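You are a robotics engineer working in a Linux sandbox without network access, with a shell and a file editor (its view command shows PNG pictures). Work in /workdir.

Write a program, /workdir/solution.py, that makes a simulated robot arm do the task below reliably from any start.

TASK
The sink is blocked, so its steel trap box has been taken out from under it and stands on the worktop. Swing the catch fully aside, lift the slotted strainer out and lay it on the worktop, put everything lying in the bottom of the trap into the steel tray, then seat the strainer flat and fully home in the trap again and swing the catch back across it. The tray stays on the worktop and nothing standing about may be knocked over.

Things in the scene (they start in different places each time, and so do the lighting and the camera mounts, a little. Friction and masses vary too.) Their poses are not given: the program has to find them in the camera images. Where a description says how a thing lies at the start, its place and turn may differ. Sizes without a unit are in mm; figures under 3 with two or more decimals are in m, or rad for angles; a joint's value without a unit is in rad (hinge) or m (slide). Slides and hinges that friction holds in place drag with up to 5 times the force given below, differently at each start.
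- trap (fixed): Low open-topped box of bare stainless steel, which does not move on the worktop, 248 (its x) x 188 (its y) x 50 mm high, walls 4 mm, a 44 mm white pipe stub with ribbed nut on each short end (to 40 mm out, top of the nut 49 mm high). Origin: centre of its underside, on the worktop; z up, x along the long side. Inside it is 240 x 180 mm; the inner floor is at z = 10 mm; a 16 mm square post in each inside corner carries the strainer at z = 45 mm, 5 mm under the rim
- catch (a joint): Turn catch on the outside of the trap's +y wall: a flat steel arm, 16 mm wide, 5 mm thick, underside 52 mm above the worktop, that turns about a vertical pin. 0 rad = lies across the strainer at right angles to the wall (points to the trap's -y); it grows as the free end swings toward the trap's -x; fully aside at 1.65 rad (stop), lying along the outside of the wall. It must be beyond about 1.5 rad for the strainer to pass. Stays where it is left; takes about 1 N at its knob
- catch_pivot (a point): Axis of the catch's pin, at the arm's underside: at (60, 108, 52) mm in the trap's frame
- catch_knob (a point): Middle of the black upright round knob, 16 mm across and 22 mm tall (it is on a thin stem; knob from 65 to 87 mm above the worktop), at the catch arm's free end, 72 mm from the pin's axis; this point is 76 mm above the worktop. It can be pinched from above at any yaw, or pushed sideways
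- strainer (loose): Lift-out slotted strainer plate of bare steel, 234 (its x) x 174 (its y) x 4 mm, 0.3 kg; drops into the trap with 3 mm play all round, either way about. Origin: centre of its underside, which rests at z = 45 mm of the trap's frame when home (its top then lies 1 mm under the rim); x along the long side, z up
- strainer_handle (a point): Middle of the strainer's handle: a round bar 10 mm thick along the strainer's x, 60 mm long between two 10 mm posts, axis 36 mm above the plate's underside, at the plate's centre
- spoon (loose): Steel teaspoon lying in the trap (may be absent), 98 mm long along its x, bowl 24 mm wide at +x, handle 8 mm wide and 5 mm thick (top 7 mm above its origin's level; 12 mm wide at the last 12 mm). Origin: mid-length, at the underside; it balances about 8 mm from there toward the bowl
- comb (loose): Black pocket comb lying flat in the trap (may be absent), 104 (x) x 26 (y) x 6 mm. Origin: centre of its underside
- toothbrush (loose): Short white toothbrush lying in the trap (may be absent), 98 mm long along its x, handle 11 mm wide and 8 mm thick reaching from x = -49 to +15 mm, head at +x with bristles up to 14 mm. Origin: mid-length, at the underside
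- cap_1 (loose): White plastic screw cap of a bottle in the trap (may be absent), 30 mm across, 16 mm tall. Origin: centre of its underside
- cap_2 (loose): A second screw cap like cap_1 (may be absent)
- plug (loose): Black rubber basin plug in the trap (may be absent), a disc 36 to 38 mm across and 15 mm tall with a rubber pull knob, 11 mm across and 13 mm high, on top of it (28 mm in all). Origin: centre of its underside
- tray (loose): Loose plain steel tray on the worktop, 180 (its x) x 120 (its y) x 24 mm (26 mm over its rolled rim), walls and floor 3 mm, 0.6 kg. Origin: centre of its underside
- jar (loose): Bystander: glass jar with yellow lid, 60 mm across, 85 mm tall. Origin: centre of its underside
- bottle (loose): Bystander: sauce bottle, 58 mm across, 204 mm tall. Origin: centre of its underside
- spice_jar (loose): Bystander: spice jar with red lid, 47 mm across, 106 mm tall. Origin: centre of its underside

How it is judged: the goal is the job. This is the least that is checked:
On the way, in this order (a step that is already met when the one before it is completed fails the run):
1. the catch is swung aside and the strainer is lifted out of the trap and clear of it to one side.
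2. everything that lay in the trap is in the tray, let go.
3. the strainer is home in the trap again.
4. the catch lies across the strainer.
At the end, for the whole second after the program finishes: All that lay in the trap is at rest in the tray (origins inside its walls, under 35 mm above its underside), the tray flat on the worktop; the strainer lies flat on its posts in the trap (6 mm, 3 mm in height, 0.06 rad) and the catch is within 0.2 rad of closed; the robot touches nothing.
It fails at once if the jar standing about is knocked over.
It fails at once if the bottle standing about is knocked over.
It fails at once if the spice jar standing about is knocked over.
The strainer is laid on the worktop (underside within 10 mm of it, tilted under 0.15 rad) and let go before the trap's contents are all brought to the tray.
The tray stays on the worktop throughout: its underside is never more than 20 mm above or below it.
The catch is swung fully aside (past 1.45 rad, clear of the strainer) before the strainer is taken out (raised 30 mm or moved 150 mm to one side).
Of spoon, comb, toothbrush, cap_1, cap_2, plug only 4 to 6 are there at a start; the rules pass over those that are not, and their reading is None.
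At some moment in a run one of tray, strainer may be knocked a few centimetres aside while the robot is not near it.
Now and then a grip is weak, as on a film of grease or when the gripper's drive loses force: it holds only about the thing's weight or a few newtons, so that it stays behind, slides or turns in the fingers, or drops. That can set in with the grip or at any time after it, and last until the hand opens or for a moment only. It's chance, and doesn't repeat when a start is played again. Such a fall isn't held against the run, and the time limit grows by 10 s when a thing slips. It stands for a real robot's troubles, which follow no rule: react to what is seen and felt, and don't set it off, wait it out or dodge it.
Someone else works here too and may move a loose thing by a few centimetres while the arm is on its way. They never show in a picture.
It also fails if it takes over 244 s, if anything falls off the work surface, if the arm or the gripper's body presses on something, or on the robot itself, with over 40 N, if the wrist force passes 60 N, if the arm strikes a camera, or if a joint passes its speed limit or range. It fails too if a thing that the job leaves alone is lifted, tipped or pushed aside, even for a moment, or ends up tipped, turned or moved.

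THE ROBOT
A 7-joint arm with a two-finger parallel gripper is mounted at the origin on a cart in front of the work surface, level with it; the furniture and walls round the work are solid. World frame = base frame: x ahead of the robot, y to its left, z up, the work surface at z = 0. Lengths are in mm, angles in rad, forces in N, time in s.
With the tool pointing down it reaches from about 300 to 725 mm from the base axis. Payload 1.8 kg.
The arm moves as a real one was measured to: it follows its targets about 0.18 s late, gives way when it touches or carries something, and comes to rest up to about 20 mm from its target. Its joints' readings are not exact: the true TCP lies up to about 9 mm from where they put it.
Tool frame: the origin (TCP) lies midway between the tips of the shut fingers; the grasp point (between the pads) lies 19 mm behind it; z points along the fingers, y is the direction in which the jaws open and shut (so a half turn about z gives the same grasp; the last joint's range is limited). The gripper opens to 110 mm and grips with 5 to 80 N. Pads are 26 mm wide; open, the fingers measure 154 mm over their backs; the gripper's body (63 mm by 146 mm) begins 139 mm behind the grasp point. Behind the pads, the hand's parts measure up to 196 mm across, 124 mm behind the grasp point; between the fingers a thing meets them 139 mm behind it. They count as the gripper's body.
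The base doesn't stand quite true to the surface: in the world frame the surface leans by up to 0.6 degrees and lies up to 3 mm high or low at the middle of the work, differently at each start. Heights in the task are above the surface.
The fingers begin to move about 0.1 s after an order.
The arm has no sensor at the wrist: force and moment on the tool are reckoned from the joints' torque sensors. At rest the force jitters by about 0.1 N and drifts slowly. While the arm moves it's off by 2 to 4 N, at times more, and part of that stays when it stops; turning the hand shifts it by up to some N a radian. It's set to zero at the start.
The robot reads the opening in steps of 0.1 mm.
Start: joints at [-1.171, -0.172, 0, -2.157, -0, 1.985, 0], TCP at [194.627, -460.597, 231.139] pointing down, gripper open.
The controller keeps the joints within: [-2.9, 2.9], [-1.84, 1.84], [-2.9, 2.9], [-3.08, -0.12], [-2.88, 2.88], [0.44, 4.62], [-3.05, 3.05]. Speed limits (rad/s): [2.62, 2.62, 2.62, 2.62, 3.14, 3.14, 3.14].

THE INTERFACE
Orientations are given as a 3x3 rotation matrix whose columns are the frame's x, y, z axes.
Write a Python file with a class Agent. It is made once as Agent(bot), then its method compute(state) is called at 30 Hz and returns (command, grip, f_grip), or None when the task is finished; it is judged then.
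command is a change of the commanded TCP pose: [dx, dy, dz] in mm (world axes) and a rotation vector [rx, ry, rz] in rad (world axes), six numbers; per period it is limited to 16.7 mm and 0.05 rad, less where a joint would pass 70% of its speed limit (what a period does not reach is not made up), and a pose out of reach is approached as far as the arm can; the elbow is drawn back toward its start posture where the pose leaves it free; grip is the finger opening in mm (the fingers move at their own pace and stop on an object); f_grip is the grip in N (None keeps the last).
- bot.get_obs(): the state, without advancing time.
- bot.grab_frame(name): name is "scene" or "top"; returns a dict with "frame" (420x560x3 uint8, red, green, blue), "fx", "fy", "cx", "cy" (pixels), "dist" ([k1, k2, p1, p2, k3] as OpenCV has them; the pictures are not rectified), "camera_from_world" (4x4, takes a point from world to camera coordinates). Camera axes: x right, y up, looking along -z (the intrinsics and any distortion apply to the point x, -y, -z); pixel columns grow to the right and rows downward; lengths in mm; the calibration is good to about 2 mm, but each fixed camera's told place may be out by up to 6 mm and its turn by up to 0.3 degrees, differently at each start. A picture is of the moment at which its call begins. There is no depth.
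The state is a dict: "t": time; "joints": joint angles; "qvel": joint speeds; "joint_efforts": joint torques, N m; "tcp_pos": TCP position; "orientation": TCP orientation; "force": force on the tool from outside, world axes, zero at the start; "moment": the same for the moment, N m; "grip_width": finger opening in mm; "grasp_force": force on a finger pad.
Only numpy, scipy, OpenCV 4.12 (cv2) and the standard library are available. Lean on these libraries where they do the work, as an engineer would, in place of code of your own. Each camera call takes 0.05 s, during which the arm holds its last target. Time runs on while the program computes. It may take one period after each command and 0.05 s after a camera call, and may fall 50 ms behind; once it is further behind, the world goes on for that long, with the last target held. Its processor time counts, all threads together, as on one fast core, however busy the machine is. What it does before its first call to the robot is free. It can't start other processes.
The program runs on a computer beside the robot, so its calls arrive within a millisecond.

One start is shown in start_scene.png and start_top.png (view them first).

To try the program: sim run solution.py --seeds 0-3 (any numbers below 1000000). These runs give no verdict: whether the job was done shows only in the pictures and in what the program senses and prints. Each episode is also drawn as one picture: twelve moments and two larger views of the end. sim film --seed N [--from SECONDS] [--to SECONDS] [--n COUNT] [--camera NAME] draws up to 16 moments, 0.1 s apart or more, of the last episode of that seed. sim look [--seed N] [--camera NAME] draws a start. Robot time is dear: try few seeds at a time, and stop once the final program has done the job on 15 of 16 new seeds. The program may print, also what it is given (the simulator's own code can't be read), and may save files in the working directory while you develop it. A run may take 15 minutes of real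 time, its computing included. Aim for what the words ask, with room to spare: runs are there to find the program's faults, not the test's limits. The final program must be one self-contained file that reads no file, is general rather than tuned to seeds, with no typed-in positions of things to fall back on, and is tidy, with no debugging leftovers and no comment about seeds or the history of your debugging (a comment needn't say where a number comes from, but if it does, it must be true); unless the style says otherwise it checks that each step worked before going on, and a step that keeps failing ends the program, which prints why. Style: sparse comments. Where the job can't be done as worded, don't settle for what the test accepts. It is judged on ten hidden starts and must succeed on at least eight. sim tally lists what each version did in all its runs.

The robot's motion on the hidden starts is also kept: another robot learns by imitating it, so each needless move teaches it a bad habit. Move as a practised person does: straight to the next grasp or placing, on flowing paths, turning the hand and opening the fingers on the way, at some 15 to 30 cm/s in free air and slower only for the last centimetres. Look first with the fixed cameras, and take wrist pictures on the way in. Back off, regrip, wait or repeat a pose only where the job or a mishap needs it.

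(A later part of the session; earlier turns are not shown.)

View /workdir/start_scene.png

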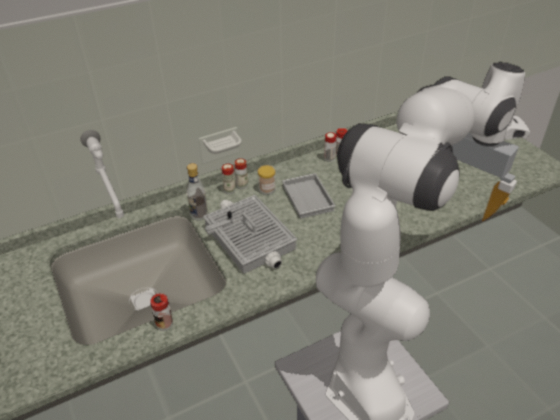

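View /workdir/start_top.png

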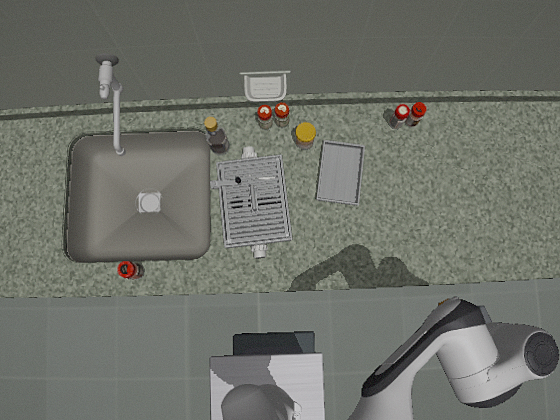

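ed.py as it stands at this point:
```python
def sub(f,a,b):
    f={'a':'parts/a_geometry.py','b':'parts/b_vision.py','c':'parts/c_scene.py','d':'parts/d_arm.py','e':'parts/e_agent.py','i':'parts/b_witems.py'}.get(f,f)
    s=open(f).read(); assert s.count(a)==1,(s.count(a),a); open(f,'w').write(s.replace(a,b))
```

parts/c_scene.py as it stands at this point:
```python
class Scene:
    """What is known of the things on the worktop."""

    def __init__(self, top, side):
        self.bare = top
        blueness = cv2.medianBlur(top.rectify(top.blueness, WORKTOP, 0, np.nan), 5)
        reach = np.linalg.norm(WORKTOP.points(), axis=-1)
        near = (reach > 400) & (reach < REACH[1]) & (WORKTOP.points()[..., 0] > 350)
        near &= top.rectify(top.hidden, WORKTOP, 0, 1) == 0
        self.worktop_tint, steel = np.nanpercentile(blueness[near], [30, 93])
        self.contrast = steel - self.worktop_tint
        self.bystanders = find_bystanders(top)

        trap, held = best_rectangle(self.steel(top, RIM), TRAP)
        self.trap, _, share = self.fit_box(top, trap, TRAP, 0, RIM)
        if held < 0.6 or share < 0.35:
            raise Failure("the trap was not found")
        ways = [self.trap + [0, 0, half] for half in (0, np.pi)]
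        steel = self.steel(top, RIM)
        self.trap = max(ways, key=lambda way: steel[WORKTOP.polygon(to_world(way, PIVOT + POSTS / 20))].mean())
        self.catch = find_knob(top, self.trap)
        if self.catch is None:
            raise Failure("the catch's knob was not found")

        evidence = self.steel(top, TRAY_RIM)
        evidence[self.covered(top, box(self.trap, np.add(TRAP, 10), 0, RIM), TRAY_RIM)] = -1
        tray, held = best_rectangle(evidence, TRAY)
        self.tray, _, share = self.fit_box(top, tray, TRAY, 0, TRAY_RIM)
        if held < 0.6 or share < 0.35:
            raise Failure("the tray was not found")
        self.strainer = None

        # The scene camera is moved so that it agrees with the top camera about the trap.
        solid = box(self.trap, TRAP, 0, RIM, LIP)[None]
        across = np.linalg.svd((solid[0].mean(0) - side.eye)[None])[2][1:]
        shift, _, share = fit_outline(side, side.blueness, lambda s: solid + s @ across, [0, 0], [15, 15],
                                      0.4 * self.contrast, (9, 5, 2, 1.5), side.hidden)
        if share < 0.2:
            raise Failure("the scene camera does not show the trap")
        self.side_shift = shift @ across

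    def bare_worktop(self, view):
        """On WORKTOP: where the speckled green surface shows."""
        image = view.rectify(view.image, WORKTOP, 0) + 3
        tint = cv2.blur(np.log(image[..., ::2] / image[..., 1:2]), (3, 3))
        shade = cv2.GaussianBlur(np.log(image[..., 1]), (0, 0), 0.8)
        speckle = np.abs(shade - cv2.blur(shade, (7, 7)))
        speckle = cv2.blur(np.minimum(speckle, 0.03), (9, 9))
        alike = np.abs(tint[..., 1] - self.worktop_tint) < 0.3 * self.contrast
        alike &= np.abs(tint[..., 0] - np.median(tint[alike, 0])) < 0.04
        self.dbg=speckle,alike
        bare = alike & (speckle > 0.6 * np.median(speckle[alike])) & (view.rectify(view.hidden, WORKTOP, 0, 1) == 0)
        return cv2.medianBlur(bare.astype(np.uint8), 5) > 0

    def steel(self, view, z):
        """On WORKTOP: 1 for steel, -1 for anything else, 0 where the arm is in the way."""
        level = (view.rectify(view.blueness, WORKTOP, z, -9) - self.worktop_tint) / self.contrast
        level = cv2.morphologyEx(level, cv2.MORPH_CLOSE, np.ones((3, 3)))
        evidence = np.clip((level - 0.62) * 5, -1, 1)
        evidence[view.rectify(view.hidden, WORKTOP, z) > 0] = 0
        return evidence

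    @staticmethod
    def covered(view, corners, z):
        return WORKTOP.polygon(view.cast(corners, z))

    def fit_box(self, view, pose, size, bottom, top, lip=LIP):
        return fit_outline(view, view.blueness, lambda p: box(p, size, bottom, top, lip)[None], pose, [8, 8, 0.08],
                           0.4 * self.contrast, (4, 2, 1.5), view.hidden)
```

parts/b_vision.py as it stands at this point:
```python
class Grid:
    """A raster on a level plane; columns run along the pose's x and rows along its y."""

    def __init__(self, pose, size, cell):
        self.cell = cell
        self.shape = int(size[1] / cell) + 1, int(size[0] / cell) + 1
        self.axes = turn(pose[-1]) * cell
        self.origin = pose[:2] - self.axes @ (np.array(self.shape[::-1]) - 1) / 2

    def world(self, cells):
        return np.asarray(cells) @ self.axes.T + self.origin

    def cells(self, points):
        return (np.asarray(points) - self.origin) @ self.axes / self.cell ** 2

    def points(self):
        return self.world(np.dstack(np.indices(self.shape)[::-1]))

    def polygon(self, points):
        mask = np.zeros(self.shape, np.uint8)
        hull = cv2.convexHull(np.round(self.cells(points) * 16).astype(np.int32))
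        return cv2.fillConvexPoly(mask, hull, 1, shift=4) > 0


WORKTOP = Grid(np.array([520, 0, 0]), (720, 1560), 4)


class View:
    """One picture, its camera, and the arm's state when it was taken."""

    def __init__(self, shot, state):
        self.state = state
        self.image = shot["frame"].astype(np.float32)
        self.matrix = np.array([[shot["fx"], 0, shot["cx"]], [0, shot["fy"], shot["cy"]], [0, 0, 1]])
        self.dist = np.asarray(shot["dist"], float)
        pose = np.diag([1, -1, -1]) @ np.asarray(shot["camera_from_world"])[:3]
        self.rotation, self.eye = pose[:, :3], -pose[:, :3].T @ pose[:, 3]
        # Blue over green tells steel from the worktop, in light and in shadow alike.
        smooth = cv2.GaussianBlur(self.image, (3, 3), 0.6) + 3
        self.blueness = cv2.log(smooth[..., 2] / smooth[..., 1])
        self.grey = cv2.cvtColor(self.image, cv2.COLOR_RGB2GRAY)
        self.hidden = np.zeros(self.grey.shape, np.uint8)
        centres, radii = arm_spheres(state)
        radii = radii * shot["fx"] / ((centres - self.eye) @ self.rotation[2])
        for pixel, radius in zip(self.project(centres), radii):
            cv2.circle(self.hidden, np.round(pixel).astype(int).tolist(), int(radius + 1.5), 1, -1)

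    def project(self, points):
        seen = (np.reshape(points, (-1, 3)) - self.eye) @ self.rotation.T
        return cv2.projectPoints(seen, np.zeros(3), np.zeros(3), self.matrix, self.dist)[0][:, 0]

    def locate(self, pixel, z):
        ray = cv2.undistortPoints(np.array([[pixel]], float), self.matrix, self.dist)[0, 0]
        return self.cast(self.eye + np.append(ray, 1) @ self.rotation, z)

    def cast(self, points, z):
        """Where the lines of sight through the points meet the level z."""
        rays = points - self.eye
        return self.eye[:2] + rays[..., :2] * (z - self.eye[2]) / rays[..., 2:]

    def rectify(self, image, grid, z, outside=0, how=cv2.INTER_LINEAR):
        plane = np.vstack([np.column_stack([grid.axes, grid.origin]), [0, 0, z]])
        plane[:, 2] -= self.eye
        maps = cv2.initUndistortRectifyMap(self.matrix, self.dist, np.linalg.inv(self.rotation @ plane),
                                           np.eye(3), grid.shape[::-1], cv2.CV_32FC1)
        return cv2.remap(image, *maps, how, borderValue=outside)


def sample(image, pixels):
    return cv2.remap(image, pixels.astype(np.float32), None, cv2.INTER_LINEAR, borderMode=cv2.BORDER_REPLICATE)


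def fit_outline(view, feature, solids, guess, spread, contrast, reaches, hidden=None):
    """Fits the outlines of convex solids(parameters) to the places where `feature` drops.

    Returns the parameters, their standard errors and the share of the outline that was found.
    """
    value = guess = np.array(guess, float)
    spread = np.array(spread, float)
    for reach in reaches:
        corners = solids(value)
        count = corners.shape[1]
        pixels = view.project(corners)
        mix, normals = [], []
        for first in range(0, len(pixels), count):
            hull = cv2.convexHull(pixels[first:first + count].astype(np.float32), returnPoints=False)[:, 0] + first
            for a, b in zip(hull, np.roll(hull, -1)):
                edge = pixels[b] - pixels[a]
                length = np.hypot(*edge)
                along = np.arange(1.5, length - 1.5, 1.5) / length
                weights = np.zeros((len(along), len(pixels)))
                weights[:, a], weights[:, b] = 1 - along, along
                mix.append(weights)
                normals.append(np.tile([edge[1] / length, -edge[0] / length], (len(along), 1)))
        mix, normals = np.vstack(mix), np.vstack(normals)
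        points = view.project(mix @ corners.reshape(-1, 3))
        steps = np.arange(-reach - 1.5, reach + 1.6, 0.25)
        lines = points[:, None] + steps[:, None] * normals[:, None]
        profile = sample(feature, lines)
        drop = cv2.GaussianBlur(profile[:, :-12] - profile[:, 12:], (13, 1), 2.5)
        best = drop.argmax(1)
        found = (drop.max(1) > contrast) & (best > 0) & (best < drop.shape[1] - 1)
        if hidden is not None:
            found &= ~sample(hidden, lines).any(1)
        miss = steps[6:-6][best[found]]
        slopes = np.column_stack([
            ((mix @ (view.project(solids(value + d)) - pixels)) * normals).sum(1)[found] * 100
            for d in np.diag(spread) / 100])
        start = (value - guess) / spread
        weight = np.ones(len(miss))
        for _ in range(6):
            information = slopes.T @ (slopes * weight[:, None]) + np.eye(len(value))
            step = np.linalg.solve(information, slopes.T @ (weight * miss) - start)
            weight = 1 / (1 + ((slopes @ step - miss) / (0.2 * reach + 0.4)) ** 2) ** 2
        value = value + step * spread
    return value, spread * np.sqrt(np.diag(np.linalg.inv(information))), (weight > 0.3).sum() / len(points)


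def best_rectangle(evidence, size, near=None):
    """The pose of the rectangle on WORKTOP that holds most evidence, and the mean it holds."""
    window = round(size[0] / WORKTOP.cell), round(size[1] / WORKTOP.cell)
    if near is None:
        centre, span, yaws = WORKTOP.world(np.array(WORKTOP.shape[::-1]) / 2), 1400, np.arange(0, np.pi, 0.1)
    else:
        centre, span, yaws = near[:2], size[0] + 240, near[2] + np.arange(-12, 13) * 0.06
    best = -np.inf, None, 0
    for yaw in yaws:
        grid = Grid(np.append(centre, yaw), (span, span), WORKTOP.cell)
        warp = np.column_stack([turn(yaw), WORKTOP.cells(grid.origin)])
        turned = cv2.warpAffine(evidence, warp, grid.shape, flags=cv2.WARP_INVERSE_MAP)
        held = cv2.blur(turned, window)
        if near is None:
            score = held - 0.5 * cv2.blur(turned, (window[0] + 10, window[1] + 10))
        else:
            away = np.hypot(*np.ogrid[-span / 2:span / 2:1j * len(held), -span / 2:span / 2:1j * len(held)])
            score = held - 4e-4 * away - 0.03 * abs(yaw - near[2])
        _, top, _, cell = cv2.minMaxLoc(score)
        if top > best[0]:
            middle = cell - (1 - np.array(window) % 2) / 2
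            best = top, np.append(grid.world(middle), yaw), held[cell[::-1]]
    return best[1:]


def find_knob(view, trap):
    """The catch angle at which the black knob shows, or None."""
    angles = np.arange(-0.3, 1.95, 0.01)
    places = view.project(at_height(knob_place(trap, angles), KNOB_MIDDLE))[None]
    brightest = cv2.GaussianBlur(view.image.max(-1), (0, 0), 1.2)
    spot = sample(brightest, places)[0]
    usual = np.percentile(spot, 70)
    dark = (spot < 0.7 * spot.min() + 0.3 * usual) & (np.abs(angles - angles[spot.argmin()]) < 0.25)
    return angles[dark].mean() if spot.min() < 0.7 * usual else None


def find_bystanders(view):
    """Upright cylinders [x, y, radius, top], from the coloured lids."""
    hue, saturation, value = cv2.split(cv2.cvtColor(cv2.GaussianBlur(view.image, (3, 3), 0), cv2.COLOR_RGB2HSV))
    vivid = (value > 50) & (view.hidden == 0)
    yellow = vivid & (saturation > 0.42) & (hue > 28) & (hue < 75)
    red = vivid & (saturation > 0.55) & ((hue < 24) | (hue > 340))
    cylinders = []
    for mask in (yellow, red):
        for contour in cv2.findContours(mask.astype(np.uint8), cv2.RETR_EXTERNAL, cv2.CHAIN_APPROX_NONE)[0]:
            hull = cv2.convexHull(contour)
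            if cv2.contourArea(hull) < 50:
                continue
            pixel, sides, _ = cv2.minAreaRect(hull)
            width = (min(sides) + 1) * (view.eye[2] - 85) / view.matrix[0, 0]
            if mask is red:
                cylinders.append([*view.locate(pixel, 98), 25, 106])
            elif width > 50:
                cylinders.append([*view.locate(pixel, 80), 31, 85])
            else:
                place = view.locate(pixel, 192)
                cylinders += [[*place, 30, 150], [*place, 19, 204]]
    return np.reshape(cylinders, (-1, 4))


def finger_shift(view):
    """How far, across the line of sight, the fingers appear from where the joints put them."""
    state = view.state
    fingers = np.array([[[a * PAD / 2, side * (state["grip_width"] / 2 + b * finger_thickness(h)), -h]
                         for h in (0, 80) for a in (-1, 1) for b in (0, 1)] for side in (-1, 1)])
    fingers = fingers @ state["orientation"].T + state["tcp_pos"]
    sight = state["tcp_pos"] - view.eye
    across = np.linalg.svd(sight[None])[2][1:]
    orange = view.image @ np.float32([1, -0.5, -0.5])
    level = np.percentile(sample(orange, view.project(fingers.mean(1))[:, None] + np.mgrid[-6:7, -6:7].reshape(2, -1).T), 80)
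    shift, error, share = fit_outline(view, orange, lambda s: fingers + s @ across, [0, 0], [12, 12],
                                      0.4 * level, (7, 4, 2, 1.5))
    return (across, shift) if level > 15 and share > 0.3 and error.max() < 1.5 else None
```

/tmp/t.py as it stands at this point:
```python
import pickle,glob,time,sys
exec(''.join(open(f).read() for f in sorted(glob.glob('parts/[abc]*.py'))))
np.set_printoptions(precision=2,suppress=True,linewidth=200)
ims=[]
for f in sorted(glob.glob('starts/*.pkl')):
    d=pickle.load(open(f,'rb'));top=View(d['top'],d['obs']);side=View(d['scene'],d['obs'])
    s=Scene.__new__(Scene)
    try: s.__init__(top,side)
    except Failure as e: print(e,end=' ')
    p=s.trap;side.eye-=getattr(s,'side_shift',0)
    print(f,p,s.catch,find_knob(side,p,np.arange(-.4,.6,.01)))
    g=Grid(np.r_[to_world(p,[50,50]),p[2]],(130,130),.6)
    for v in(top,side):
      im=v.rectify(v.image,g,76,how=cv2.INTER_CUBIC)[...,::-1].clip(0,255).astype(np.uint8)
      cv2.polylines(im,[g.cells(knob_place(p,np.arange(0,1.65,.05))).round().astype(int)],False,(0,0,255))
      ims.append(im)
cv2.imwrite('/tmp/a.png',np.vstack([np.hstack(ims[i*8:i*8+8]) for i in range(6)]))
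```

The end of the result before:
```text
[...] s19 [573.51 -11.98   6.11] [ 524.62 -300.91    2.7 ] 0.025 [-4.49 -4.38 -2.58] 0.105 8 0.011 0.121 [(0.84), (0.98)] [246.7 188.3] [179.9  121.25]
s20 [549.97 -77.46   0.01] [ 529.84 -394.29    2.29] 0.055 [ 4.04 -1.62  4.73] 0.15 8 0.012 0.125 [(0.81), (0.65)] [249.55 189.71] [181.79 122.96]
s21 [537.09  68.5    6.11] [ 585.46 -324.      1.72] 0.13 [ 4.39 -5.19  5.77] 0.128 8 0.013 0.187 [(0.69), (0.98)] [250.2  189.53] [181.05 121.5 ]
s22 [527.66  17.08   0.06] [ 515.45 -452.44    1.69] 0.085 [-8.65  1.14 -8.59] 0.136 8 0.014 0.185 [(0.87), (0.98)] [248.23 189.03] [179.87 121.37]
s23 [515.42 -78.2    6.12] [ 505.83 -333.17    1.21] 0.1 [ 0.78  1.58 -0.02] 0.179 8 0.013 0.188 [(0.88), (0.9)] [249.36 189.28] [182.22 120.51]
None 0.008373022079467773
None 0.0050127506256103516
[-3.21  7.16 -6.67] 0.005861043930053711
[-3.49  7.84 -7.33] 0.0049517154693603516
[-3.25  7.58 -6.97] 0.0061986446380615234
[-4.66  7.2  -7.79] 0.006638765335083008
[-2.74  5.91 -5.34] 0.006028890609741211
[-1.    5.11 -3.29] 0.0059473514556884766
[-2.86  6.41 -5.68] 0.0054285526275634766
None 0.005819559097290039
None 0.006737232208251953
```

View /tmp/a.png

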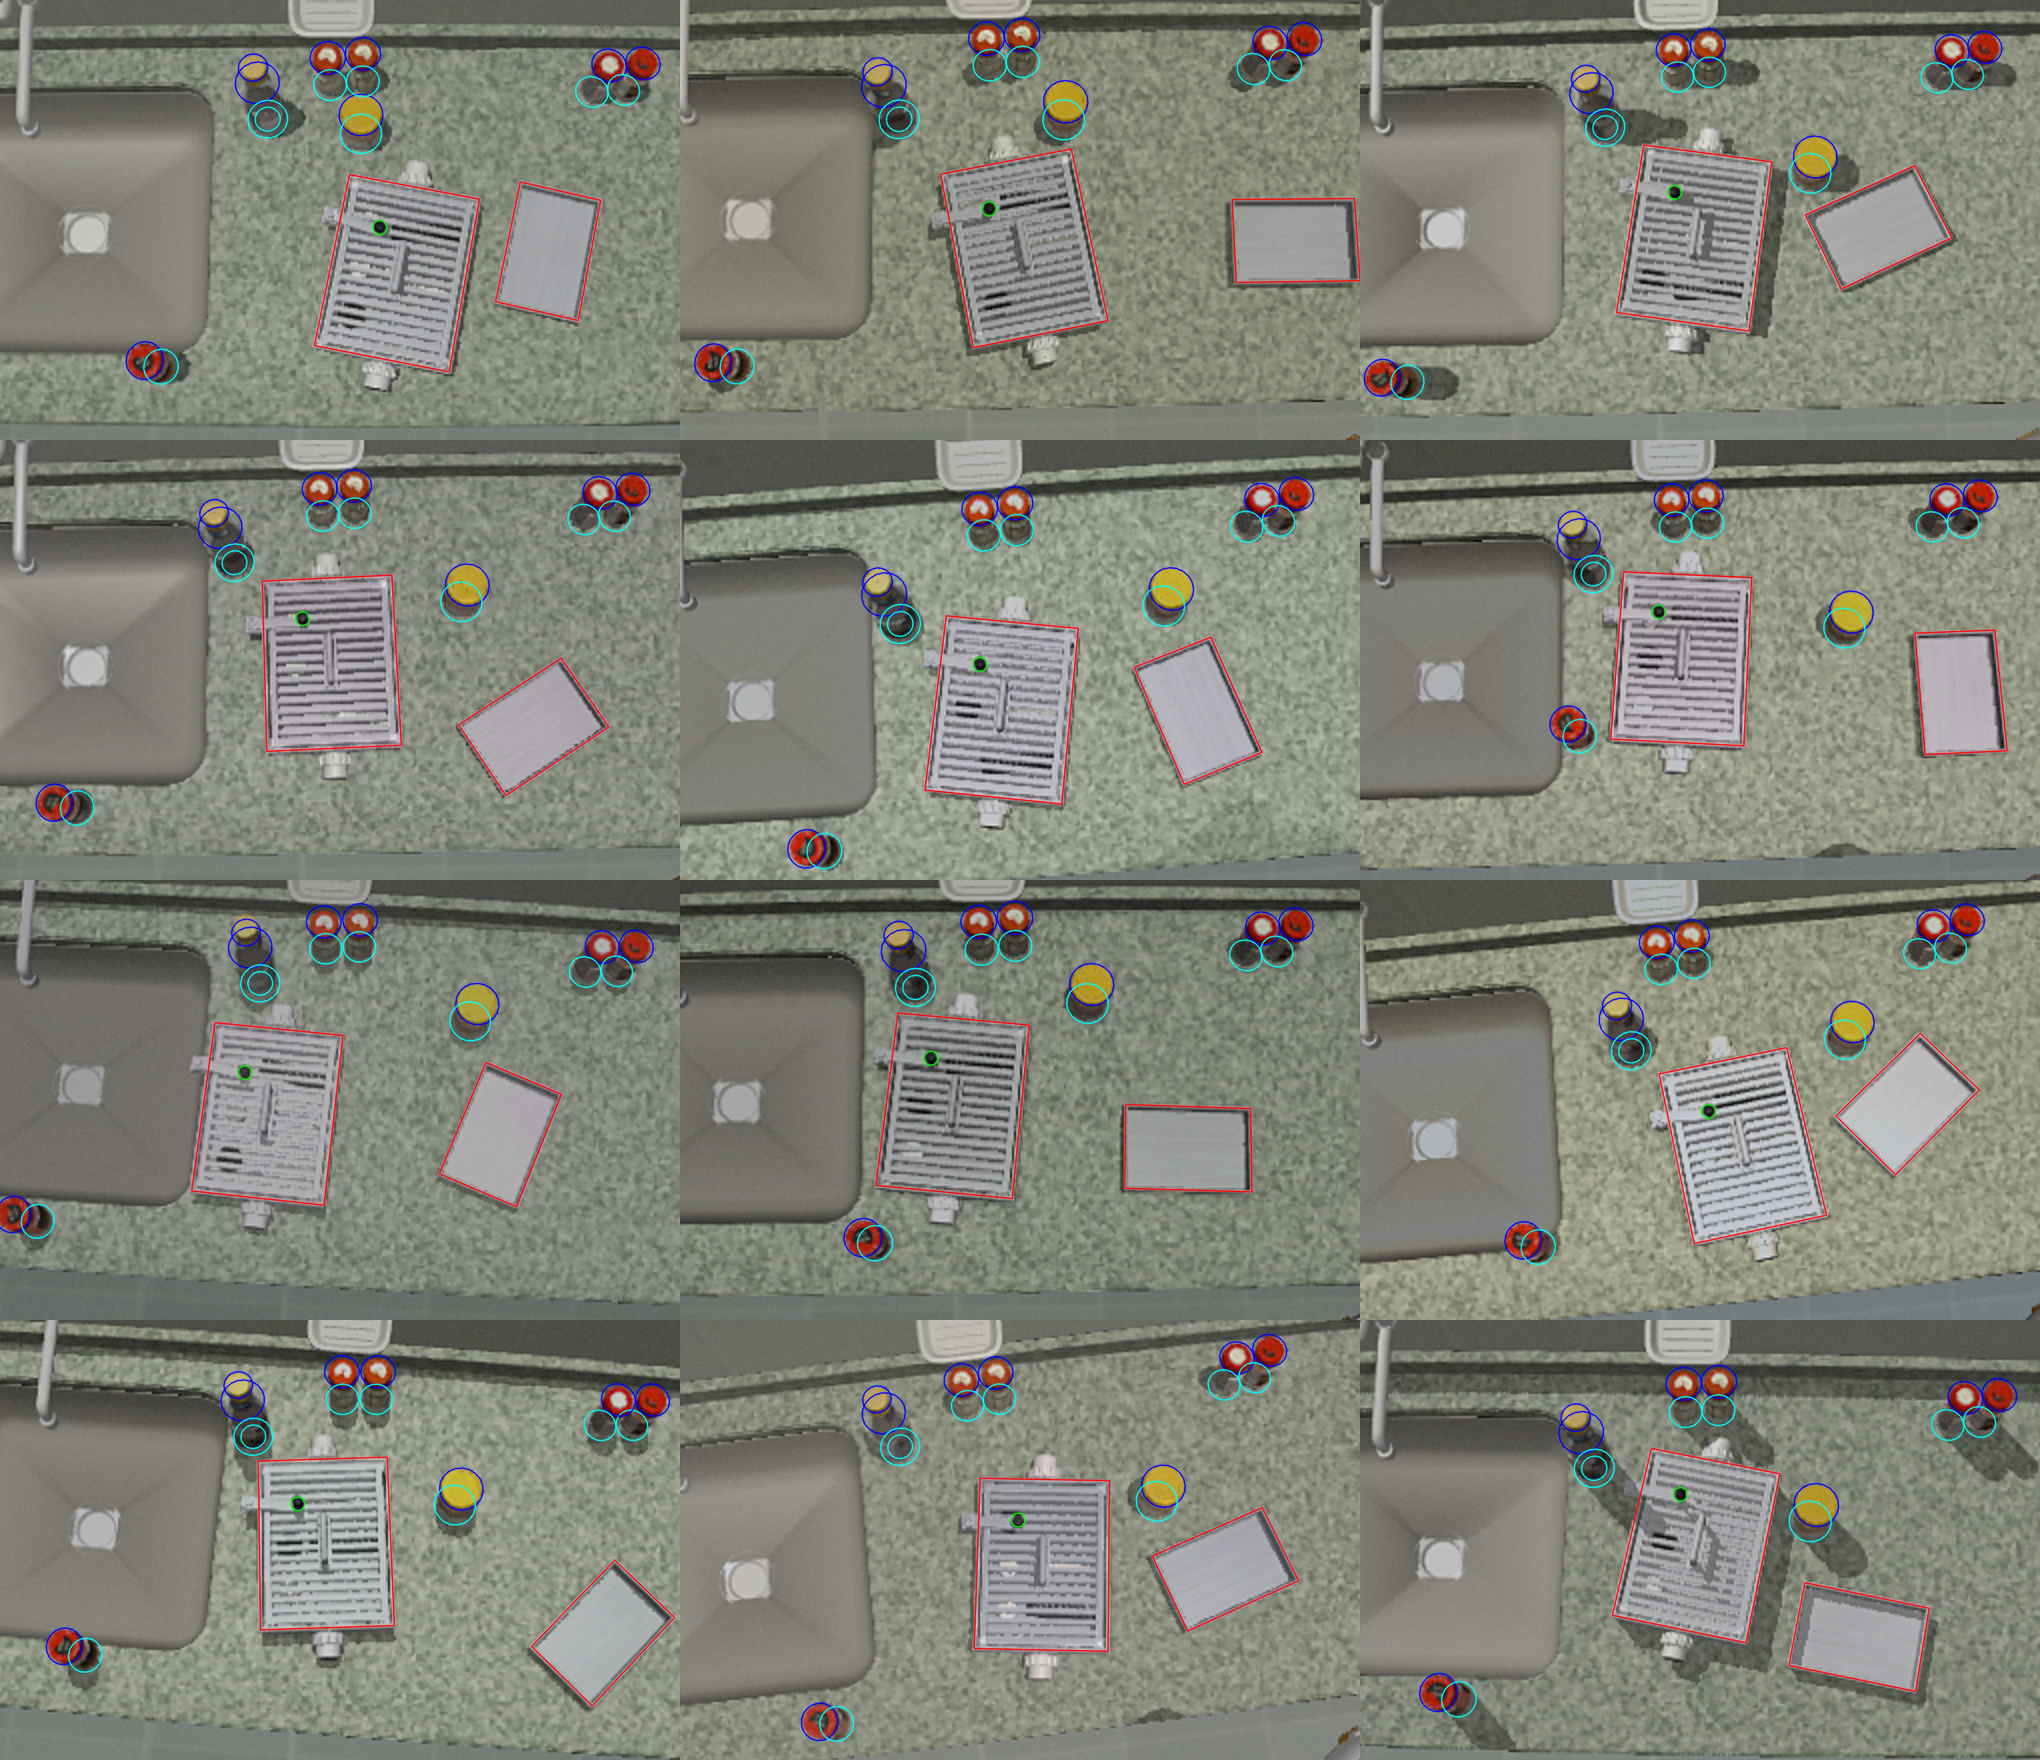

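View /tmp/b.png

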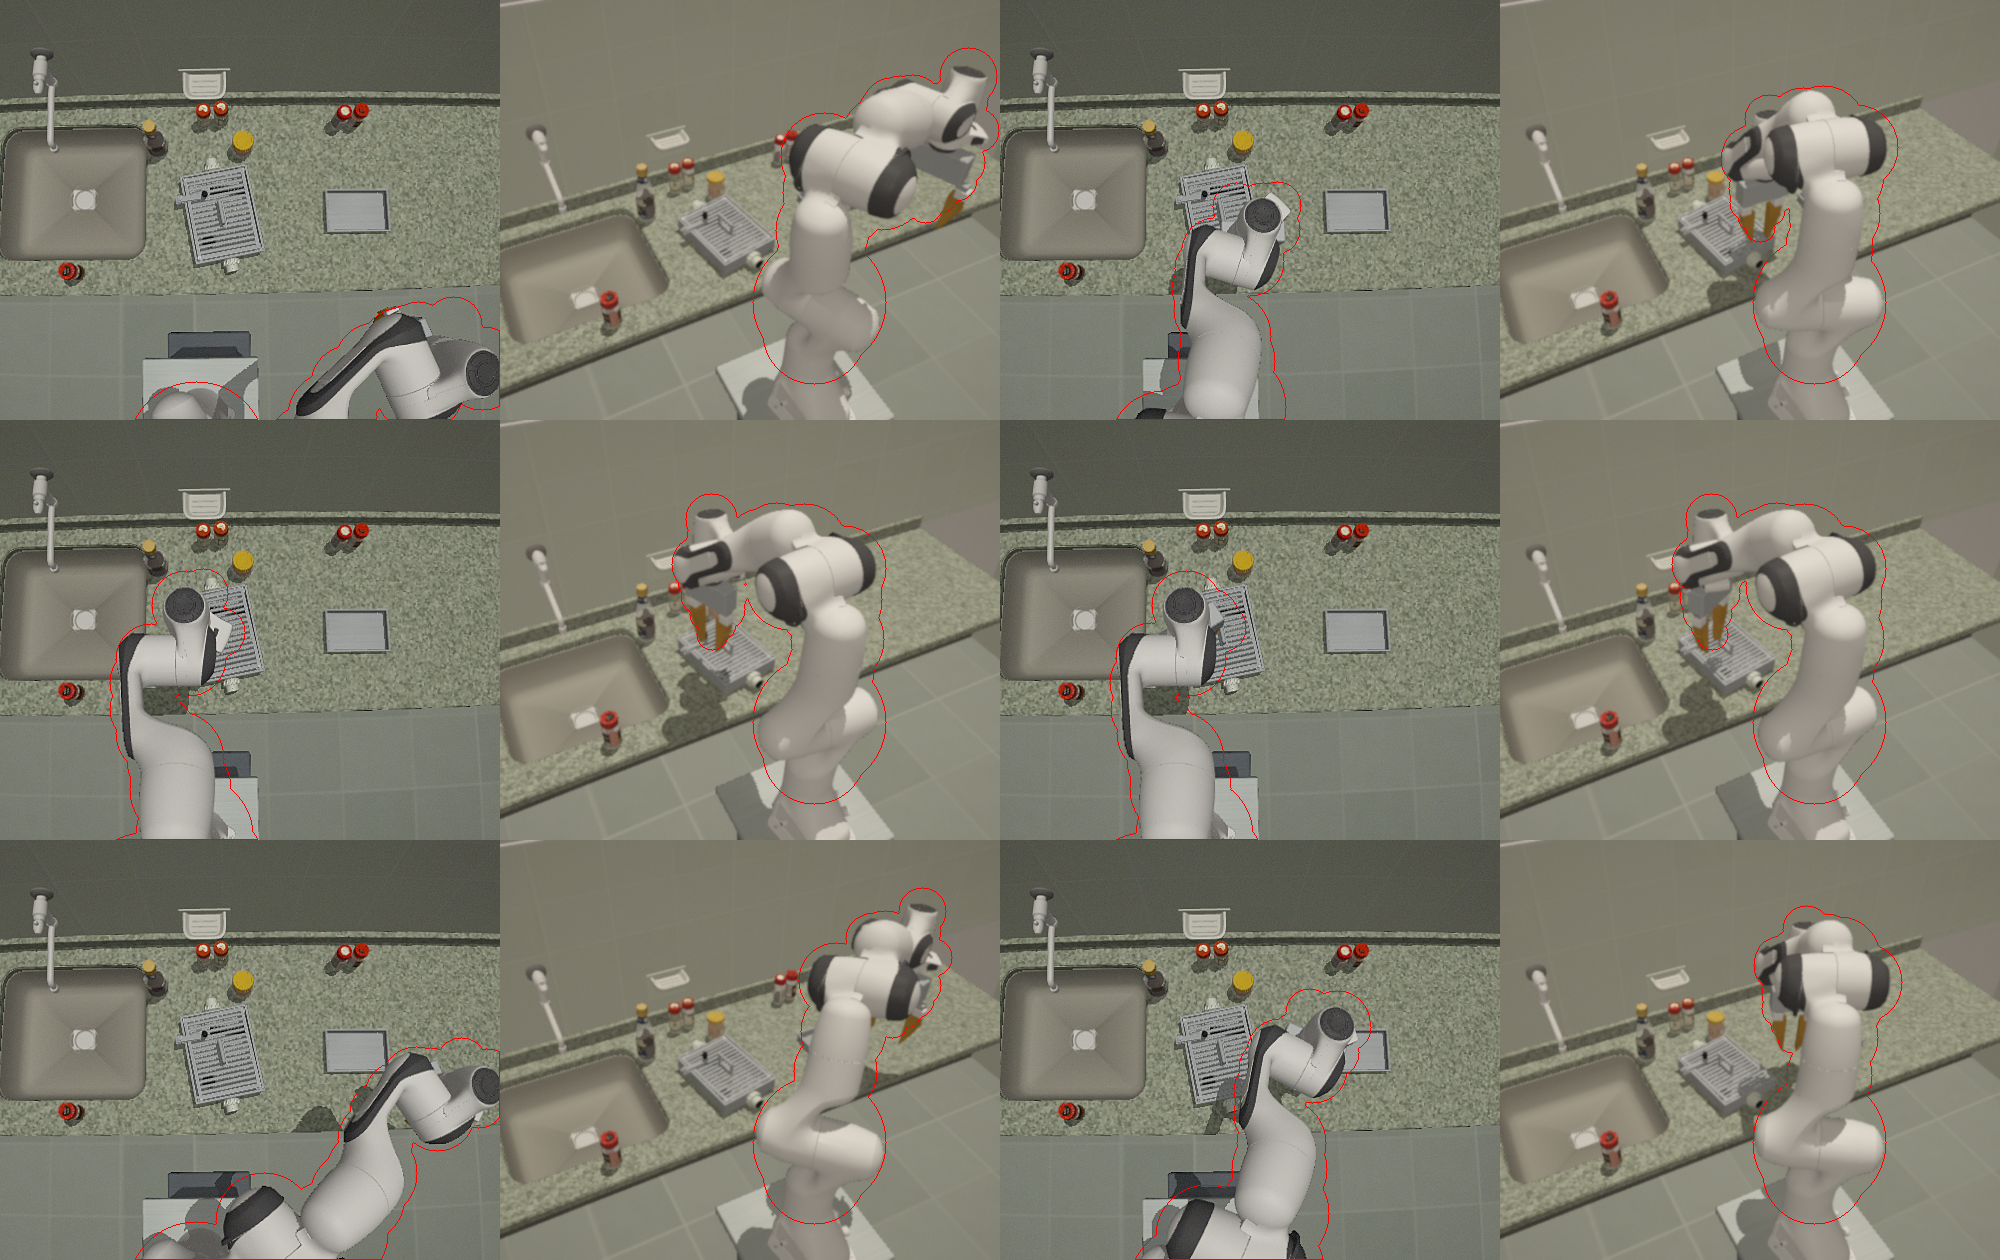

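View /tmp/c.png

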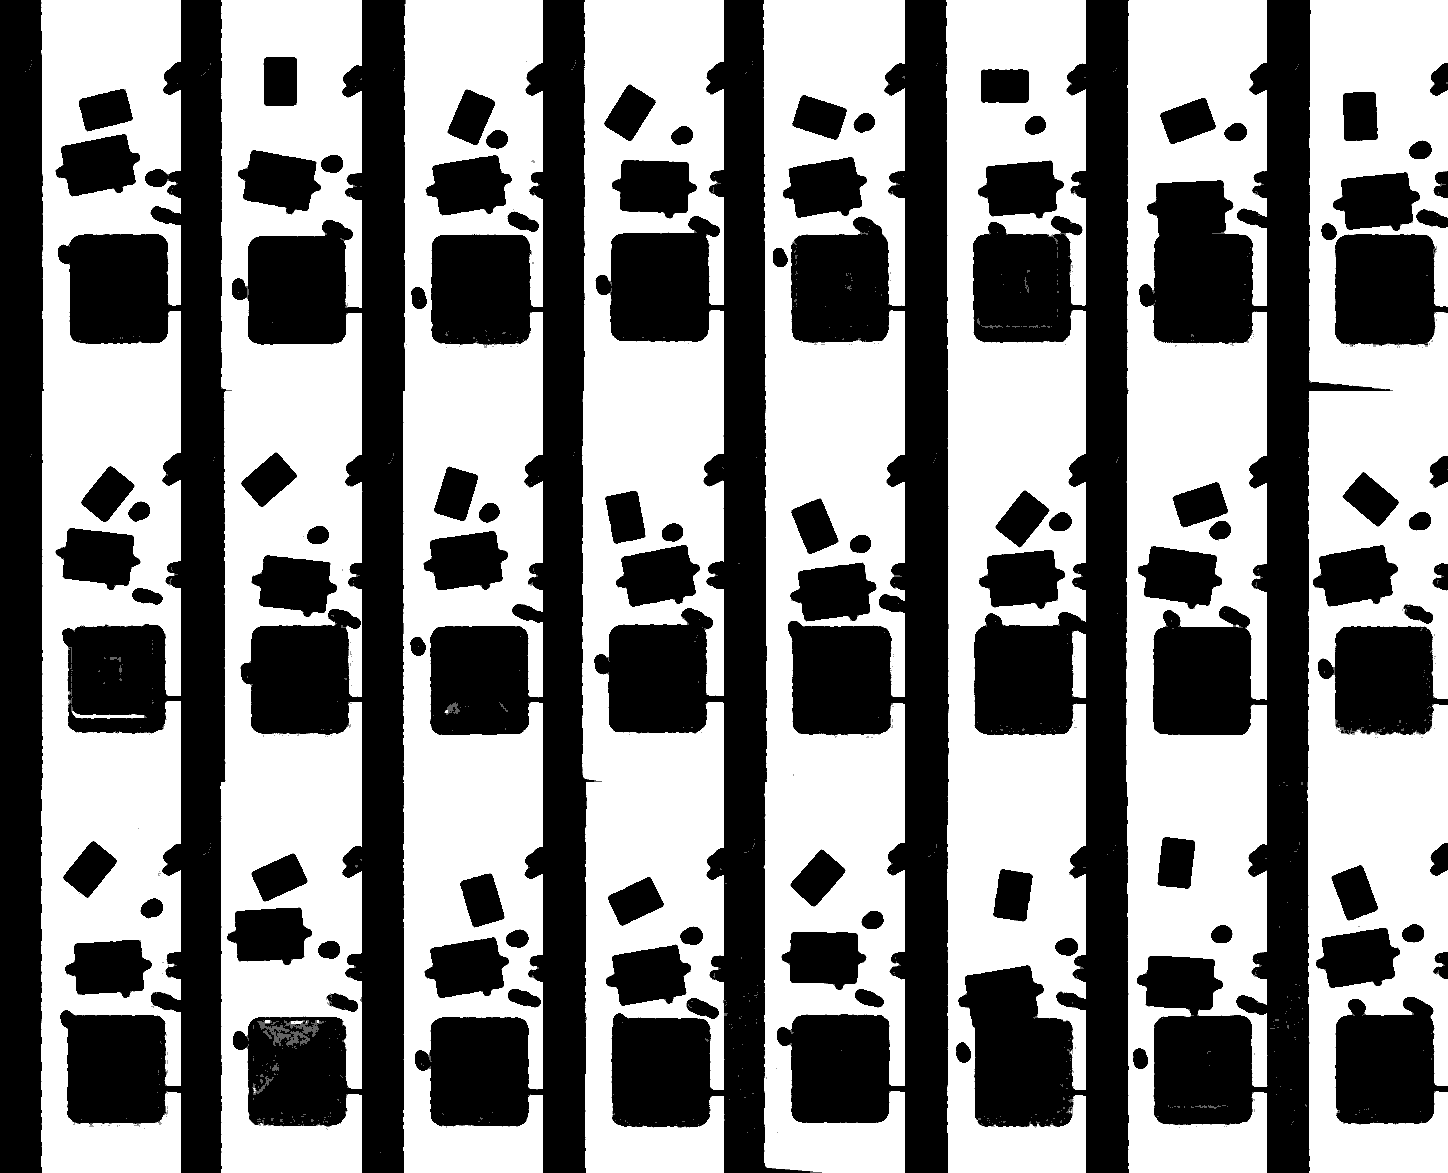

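```bash
cd /workdir; python3 - <<'E'
from ed import sub
sub('c','        self.dbg=speckle,alike\n','')
sub('c','''    def steel(self, view, z):''','''    def parking_place(self, view):
        """A pose for the strainer: clear of everything, on the worktop, in reach and close by."""
        bare = self.bare_worktop(view)
        _, labels, stats, _ = cv2.connectedComponentsWithStats(bare.astype(np.uint8))
        surface = WORKTOP.polygon(WORKTOP.points()[labels == 1 + stats[1:, cv2.CC_STAT_AREA].argmax()])
        surface = cv2.erode(surface.astype(np.uint8), np.ones((3, 3))) > 0
        near_edge = cv2.erode(surface.astype(np.uint8), np.ones((5, 5))) == 0
        room = distance(bare | near_edge) * WORKTOP.cell
        inside = (distance(surface) - distance(~surface)) * WORKTOP.cell
        worth = np.dstack([np.interp(room, [0, 12, 25, 60], [-300, -50, -12, 0]),
                           np.interp(inside, [-60, -25, 0, 30], [-300, -45, -12, 0])]).astype(np.float32)
        best = -np.inf, None
        for change in np.linspace(-np.pi / 2, np.pi / 2, 17):
            grid = Grid(np.append(WORKTOP.world(np.array(WORKTOP.shape[::-1]) / 2), self.trap[2] + change), (1600, 1600), 6)
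            warp = np.column_stack([grid.axes / WORKTOP.cell, WORKTOP.cells(grid.origin)])
            turned = cv2.warpAffine(worth, warp, grid.shape, flags=cv2.WARP_INVERSE_MAP, borderValue=(-300, -300))
            turned = cv2.erode(turned, np.ones((PLATE[1] // 6 + 1, PLATE[0] // 6 + 1)), anchor=(PLATE[0] // 12, PLATE[1] // 12))
            score = turned[..., 0] + turned[..., 1]
            cells = np.argwhere(score > -200)
            places = grid.world(cells[:, ::-1])
            score = (score[tuple(cells.T)] - 6 * abs(change) - 0.03 * np.linalg.norm(places - self.trap[:2], axis=1)
                     + np.interp(np.linalg.norm(places, axis=1), [350, 420, 690, 730, 760, 775], [-300, 0, 0, -10, -40, -300]))
            if len(score) and score.max() > best[0]:
                best = score.max(), np.append(places[score.argmax()], self.trap[2] + change)
        if best[0] < -200:
            raise Failure("there is no room on the worktop for the strainer")
        self.dbg=best[0]
        return best[1]

    def steel(self, view, z):''')
sub('c','''        self.trap = max(ways, key=lambda way: steel[WORKTOP.polygon(to_world(way, PIVOT + POSTS / 20))].mean())
''','''        self.trap = max(ways, key=lambda way: steel[WORKTOP.polygon(to_world(way, PIVOT + POSTS / 20))].mean())
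        self.trap[2] = (self.trap[2] + np.pi) % (2 * np.pi) - np.pi
''')
sub('b','def fit_outline(','''def distance(mask):
    return cv2.distanceTransform(mask.astype(np.uint8), cv2.DIST_L2, 5)


def fit_outline(''')
E
cat > /tmp/t.py <<'E'
import pickle,glob,time,sys
exec(''.join(open(f).read() for f in sorted(glob.glob('parts/[abc]*.py'))))
np.set_printoptions(precision=2,suppress=True,linewidth=200)
ims=[]
for f in sorted(glob.glob('starts/*.pkl')):
    d=pickle.load(open(f,'rb'));top=View(d['top'],d['obs']);side=View(d['scene'],d['obs'])
    s=Scene(top,side);t=time.time();p=s.parking_place(top);print(f,p,np.hypot(*p[:2]).round(),round(s.dbg),round(time.time()-t,3))
    im=d['top']['frame'][...,::-1].copy()
    cv2.polylines(im,[top.project(at_height(rectangle(p,PLATE),0)).round().astype(int)],True,(0,0,255))
    ims.append(im[90:320,200:560])
cv2.imwrite('/tmp/a.png',np.vstack([np.hstack(ims[i*4:i*4+4]) for i in range(6)]))
E
python3 /tmp/t.py
cat > /tmp/t2.py <<'E'
import pickle,glob,time,sys
exec(''.join(open(f).read() for f in sorted(glob.glob('parts/[abc]*.py'))))
np.set_printoptions(precision=2,suppress=True,linewidth=200)
L,P=pickle.load(open('exp1.pkl','rb'));V=[View(P[i]['scene'],P[i]['obs']) for i in(2,3,5,6,7,8)]
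for t0 in(1,2.5,4,5.5):
  for sl in(.34,.37,.4):
    finger_thickness=lambda h:t0+sl*h
    r=np.array([(lambda r:r[1]@r[0])(finger_shift(v)) for v in V]);print(t0,sl,r[:,2],r[:,1],r.std(0))
E
python3 /tmp/t2.py
```

View /tmp/a.png

```text
starts/s00.pkl [ 479.14 -546.3    -0.2 ] 727.0 -23 0.047
starts/s01.pkl [ 673.33 -264.7    -0.02] 723.0 -67 0.04
starts/s02.pkl [ 485.63 -545.46   -0.16] 730.0 -30 0.032
starts/s03.pkl [ 468.73 -558.1     0.03] 729.0 -38 0.035
starts/s04.pkl [ 463.4  -551.58    0.02] 720.0 -25 0.035
starts/s05.pkl [ 482.28 -241.44   -0.09] 539.0 -17 0.033
starts/s06.pkl [ 482.47 -507.42   -0.24] 700.0 -22 0.032
starts/s07.pkl [ 480.46 -548.73   -0.11] 729.0 -32 0.034
starts/s08.pkl [ 468.02 -546.96   -0.87] 720.0 -41 0.047
starts/s09.pkl [ 525.96 -227.23   -0.09] 573.0 -58 0.048
starts/s10.pkl [ 455.04 -588.49   -0.14] 744.0 -59 0.048
starts/s11.pkl [ 471.02 -525.72   -0.19] 706.0 -20 0.026
starts/s12.pkl [ 480.57 -494.85   -0.13] 690.0 -16 0.034
starts/s13.pkl [ 505.09 -472.91   -0.69] 692.0 -18 0.032
starts/s14.pkl [ 485.66 -514.6    -0.24] 708.0 -23 0.034
starts/s15.pkl [ 467.07 -561.37   -0.18] 730.0 -43 0.045
starts/s16.pkl [ 441.6  -613.65   -0.85] 756.0 -129 0.046
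starts/s17.pkl [440.32  48.35  -0.05] 443.0 -37 0.036
starts/s18.pkl [ 480.91 -532.58   -0.17] 718.0 -22 0.058
starts/s19.pkl [ 482.06 -539.22   -0.17] 723.0 -25 0.043
starts/s20.pkl [ 407.69 -605.1    -1.56] 730.0 -58 0.039
starts/s21.pkl [ 483.22 -545.29   -0.17] 729.0 -39 0.063
starts/s22.pkl [ 492.82 -222.05    0.06] 541.0 -11 0.052
starts/s23.pkl [ 460.5  -565.47   -0.16] 729.0 -38 0.054
Traceback (most recent call last):
  File "/tmp/t2.py", line 8, in <module>
    r=np.array([(lambda r:r[1]@r[0])(finger_shift(v)) for v in V]);print(t0,sl,r[:,2],r[:,1],r.std(0))
                ~~~~~~~~~~~~~~~~~~~~^^^^^^^^^^^^^^^^^
  File "/tmp/t2.py", line 8, in <lambda>
    r=np.array([(lambda r:r[1]@r[0])(finger_shift(v)) for v in V]);print(t0,sl,r[:,2],r[:,1],r.std(0))
                          ~^^^
TypeError: 'NoneType' object is not subscriptable
```

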